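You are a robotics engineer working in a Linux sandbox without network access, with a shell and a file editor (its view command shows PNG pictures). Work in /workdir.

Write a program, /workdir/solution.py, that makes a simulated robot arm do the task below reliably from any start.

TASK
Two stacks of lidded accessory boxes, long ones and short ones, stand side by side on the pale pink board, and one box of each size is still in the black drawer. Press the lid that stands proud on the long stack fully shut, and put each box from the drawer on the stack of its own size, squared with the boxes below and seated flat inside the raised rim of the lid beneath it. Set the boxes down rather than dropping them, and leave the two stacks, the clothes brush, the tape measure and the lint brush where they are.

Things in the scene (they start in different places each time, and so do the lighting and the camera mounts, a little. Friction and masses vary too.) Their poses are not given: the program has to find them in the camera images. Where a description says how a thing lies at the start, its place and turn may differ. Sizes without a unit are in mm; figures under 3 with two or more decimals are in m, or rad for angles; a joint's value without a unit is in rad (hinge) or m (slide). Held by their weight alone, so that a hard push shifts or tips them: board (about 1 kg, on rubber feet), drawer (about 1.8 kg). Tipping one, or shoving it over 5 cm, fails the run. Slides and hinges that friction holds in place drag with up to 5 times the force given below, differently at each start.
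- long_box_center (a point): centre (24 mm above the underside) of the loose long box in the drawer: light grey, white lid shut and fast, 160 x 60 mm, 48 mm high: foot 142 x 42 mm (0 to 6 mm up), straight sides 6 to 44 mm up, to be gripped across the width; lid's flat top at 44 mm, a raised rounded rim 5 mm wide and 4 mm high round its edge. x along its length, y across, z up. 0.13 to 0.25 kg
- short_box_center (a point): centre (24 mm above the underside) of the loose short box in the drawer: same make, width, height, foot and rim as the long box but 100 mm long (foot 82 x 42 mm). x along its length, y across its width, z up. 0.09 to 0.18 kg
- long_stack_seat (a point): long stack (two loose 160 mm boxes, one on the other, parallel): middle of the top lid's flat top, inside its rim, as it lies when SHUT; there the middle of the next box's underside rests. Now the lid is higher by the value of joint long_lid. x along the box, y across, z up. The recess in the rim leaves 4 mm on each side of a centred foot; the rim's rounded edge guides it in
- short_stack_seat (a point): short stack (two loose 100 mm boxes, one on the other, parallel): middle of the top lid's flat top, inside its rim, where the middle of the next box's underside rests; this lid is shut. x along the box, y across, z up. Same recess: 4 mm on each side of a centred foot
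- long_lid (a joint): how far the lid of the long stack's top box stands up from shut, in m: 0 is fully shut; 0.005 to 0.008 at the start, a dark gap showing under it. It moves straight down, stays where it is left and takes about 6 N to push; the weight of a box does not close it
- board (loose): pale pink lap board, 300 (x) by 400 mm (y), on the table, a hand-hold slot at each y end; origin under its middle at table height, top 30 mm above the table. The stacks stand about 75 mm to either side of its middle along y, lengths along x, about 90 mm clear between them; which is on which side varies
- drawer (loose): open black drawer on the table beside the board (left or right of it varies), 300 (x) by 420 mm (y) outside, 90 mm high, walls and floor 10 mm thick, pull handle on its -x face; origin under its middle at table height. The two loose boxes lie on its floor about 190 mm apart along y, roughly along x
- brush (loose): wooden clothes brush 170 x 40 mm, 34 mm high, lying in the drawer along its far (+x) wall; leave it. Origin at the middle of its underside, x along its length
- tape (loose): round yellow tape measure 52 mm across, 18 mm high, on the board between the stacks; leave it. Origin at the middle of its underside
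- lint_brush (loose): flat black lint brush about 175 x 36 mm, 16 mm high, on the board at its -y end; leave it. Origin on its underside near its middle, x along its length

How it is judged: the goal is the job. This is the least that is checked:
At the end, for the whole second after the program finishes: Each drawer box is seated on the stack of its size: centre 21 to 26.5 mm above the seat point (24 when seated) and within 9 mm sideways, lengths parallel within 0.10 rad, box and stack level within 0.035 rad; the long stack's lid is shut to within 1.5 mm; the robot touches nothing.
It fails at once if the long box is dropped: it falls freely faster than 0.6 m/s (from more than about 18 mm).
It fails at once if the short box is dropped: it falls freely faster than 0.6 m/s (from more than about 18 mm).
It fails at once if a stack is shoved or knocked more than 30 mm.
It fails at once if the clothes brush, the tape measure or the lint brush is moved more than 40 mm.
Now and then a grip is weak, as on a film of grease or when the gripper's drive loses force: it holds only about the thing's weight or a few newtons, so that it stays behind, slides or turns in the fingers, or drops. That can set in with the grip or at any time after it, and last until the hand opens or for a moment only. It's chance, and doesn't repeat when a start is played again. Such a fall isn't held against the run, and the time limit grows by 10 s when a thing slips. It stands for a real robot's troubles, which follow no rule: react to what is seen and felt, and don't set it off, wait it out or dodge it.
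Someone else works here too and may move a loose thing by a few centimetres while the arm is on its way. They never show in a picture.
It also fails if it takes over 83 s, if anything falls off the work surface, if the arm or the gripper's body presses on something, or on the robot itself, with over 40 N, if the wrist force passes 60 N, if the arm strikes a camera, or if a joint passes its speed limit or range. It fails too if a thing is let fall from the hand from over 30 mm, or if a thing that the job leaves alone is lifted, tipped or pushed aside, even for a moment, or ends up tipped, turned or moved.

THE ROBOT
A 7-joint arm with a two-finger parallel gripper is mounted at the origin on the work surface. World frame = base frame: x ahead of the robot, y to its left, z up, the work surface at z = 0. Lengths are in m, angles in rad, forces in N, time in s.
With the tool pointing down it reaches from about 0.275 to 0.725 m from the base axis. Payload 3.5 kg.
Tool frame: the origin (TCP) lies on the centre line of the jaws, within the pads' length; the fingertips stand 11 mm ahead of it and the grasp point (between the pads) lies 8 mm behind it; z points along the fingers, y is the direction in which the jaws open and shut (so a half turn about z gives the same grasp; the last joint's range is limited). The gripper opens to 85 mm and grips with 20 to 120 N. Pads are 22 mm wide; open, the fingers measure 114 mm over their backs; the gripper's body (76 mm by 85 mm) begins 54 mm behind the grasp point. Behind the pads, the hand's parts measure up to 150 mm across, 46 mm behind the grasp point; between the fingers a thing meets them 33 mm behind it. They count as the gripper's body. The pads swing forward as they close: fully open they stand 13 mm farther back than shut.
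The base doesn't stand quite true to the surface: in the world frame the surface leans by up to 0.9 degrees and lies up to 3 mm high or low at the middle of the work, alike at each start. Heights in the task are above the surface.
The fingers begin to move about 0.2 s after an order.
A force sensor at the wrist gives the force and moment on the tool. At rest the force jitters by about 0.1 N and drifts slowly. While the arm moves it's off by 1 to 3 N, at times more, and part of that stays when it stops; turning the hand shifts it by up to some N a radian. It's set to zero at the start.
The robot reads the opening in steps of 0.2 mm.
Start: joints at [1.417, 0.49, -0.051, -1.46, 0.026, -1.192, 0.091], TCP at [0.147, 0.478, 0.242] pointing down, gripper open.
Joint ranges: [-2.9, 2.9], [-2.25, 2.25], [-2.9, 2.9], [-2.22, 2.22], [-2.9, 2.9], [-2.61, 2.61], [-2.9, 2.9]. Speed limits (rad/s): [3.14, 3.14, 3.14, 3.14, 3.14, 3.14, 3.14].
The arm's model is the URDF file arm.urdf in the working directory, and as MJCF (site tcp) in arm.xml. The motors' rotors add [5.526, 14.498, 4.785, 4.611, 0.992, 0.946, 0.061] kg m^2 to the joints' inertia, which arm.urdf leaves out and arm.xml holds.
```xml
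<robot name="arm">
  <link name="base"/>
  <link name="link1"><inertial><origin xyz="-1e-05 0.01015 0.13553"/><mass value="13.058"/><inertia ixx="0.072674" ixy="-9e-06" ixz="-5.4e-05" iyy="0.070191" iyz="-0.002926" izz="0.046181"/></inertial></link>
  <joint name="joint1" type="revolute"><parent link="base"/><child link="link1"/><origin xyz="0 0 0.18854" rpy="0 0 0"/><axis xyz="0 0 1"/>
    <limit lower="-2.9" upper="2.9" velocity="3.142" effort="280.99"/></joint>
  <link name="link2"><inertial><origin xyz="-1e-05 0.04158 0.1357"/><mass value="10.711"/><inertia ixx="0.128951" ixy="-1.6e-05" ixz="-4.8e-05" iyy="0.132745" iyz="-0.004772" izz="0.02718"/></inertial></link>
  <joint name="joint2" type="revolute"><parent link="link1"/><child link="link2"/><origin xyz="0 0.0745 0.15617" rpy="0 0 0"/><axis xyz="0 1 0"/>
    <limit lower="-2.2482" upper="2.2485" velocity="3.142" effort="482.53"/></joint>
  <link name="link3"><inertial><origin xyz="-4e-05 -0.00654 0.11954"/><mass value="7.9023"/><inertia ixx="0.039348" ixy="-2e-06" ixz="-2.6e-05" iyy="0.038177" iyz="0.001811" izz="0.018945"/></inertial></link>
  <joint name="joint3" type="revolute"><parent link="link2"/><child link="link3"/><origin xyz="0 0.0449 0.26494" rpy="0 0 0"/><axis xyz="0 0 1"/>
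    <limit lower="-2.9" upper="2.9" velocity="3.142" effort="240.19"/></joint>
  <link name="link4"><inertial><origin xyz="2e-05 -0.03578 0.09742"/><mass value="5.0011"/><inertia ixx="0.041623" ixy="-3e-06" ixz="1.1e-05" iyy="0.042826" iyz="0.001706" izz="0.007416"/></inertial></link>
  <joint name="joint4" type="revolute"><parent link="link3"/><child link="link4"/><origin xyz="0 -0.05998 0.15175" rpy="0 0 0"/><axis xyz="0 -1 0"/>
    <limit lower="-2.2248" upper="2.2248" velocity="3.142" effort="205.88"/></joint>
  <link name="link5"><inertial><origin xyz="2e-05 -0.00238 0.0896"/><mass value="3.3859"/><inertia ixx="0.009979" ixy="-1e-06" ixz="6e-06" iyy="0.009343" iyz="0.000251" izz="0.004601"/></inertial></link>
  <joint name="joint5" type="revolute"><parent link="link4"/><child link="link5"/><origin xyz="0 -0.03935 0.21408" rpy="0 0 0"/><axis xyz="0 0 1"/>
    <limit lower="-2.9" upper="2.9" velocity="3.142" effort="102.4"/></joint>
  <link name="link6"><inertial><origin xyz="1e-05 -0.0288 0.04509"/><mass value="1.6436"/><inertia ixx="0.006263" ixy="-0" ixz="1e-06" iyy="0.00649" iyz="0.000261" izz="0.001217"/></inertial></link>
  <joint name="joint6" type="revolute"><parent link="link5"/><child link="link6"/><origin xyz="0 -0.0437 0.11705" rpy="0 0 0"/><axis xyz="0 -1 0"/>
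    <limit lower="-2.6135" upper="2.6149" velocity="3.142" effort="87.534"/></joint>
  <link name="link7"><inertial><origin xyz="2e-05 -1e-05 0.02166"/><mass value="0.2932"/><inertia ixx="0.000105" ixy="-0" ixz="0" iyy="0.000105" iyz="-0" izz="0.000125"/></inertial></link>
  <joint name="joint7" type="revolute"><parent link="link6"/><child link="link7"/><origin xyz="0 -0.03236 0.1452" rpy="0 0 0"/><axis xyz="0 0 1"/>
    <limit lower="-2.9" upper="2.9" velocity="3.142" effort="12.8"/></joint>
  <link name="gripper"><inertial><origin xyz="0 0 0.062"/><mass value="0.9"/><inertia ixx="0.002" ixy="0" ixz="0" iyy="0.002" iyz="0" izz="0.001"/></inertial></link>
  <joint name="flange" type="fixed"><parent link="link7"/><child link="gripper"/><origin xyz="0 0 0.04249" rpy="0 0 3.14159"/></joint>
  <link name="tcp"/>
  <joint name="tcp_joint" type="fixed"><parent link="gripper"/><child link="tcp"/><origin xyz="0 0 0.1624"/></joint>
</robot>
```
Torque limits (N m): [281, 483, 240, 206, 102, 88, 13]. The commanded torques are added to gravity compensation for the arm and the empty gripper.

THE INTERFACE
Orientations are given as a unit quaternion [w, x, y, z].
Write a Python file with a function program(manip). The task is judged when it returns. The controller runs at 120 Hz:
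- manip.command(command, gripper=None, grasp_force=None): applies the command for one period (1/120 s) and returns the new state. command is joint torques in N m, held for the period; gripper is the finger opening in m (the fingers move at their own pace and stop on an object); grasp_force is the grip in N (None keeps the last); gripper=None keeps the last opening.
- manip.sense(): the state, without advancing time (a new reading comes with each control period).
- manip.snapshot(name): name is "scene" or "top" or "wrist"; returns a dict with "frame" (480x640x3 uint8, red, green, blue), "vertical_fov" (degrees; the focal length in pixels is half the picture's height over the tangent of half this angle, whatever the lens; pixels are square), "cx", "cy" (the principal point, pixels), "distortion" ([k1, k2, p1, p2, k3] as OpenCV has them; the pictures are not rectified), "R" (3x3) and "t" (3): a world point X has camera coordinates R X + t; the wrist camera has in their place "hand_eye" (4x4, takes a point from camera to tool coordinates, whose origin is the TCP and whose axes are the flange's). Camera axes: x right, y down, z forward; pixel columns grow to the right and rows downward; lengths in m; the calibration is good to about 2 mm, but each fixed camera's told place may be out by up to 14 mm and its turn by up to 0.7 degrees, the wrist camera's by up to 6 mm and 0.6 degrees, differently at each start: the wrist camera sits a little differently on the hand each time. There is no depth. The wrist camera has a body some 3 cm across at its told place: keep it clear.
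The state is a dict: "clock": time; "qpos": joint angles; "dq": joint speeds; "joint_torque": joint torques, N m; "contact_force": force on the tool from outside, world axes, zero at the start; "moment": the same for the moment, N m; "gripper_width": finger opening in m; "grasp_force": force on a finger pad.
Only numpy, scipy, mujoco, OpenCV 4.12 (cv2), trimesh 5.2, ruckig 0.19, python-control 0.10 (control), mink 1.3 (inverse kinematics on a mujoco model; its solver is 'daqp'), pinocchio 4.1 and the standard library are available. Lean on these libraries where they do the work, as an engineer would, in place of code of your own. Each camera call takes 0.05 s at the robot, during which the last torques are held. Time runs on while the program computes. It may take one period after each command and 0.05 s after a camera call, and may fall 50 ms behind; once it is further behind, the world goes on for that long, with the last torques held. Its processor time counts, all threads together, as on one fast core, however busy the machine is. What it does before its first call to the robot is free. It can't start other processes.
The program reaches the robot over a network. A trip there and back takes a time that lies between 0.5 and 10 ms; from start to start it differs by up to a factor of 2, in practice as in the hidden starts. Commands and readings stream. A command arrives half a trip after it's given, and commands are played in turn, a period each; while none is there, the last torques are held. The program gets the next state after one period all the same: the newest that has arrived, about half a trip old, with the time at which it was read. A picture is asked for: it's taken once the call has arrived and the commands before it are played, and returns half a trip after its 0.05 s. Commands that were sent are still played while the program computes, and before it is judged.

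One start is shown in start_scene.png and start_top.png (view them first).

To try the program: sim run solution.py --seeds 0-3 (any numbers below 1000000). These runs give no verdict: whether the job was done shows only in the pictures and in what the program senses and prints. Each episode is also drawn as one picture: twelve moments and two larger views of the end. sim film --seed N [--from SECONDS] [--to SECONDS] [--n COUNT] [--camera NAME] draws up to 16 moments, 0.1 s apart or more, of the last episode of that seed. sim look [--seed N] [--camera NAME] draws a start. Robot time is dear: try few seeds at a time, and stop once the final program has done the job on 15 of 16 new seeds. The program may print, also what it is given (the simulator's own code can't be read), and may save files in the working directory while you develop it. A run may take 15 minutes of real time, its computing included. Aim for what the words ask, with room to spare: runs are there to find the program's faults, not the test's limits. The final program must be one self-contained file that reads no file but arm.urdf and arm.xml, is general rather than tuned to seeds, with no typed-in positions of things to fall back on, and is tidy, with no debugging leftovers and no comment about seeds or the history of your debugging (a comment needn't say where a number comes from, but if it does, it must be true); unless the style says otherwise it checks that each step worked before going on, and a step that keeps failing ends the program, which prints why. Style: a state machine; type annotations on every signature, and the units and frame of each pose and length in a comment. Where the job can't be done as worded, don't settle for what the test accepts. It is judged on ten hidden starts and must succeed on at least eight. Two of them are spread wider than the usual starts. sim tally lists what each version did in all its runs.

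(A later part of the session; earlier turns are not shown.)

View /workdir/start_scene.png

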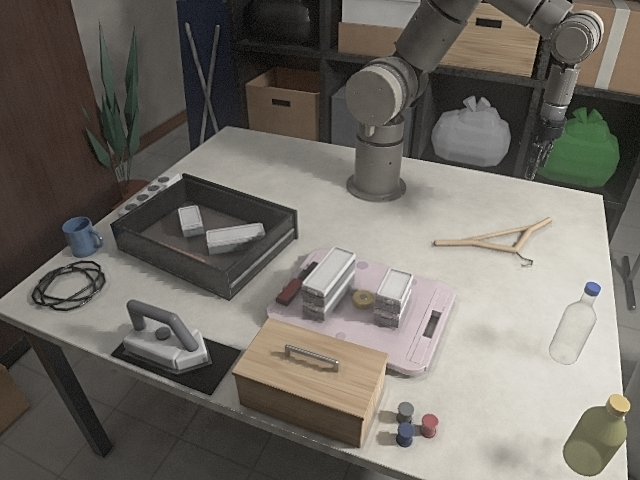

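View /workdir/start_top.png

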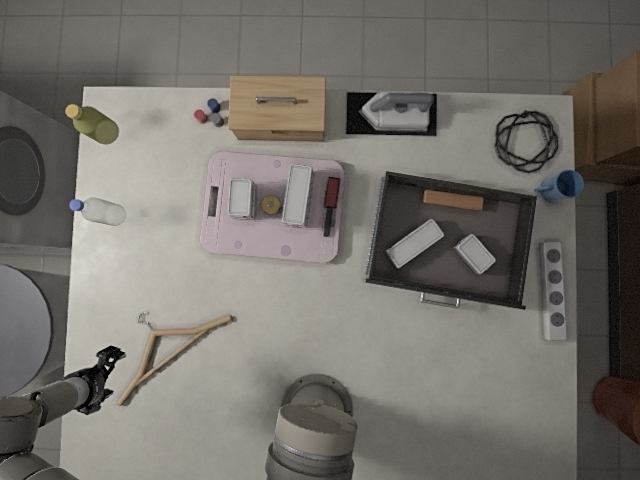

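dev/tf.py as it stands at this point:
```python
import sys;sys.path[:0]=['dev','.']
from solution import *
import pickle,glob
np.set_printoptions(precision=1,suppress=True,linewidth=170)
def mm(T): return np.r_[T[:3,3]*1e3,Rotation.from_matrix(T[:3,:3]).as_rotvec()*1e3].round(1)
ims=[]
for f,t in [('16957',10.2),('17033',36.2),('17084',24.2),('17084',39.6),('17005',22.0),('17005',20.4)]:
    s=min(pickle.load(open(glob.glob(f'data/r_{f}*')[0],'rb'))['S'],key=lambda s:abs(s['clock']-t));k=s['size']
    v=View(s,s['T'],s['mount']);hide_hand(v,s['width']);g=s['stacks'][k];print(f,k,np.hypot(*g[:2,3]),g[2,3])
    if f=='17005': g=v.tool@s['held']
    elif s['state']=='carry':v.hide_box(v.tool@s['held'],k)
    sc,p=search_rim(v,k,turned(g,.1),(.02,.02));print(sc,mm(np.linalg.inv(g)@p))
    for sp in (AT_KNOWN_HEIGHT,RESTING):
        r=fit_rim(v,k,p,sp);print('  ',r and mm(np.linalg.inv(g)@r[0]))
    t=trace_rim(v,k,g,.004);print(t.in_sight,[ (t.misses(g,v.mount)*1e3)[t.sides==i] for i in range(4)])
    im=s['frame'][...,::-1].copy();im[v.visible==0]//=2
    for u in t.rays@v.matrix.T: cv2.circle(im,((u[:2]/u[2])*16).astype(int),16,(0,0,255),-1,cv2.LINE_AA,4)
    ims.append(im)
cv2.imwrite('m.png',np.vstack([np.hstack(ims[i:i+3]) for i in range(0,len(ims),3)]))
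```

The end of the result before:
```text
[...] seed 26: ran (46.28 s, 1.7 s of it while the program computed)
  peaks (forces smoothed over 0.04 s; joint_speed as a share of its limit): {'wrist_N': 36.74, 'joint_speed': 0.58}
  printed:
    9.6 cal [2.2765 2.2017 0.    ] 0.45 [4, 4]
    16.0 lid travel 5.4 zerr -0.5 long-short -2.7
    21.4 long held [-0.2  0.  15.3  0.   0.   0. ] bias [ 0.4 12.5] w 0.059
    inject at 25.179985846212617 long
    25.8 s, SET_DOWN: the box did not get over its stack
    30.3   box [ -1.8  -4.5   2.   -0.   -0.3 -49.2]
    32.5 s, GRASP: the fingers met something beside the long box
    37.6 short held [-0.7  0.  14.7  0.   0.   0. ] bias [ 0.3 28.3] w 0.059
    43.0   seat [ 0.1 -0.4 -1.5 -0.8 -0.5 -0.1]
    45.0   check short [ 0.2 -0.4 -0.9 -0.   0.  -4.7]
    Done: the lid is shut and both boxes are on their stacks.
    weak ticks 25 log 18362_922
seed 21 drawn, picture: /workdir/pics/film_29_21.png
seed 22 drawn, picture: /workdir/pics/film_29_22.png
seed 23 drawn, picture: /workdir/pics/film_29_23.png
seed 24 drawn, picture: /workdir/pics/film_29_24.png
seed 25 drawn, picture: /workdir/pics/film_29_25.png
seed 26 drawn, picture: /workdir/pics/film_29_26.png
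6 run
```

```bash
cd /workdir; cat > dev/pick.py <<'E'
import sys,pickle,glob,numpy as np,cv2
im=[]
for a in sys.argv[1:]:
    f,*ts=a.split(',');S=pickle.load(open(glob.glob(f'data/r_{f}*')[0],'rb'))['S']
    for t in ts:
        s=min(S,key=lambda s:abs(s['clock']-float(t)));i=s['frame'][...,::-1].copy();cv2.putText(i,'%s %.1f %s'%(f,s['clock'],s['state']),(5,25),0,.8,(0,255,255),2);im.append(i)
while len(im)%3: im.append(im[0]*0)
cv2.imwrite('m.png',np.vstack([np.hstack(im[i:i+3]) for i in range(0,len(im),3)]))
E
python3 dev/pick.py 18258,24,28 18272,26.5,44.4 18280,25.5 18362,27.5,30.3 18216,29 18153,3,4.5,6.5,8
```

View /workdir/m.png

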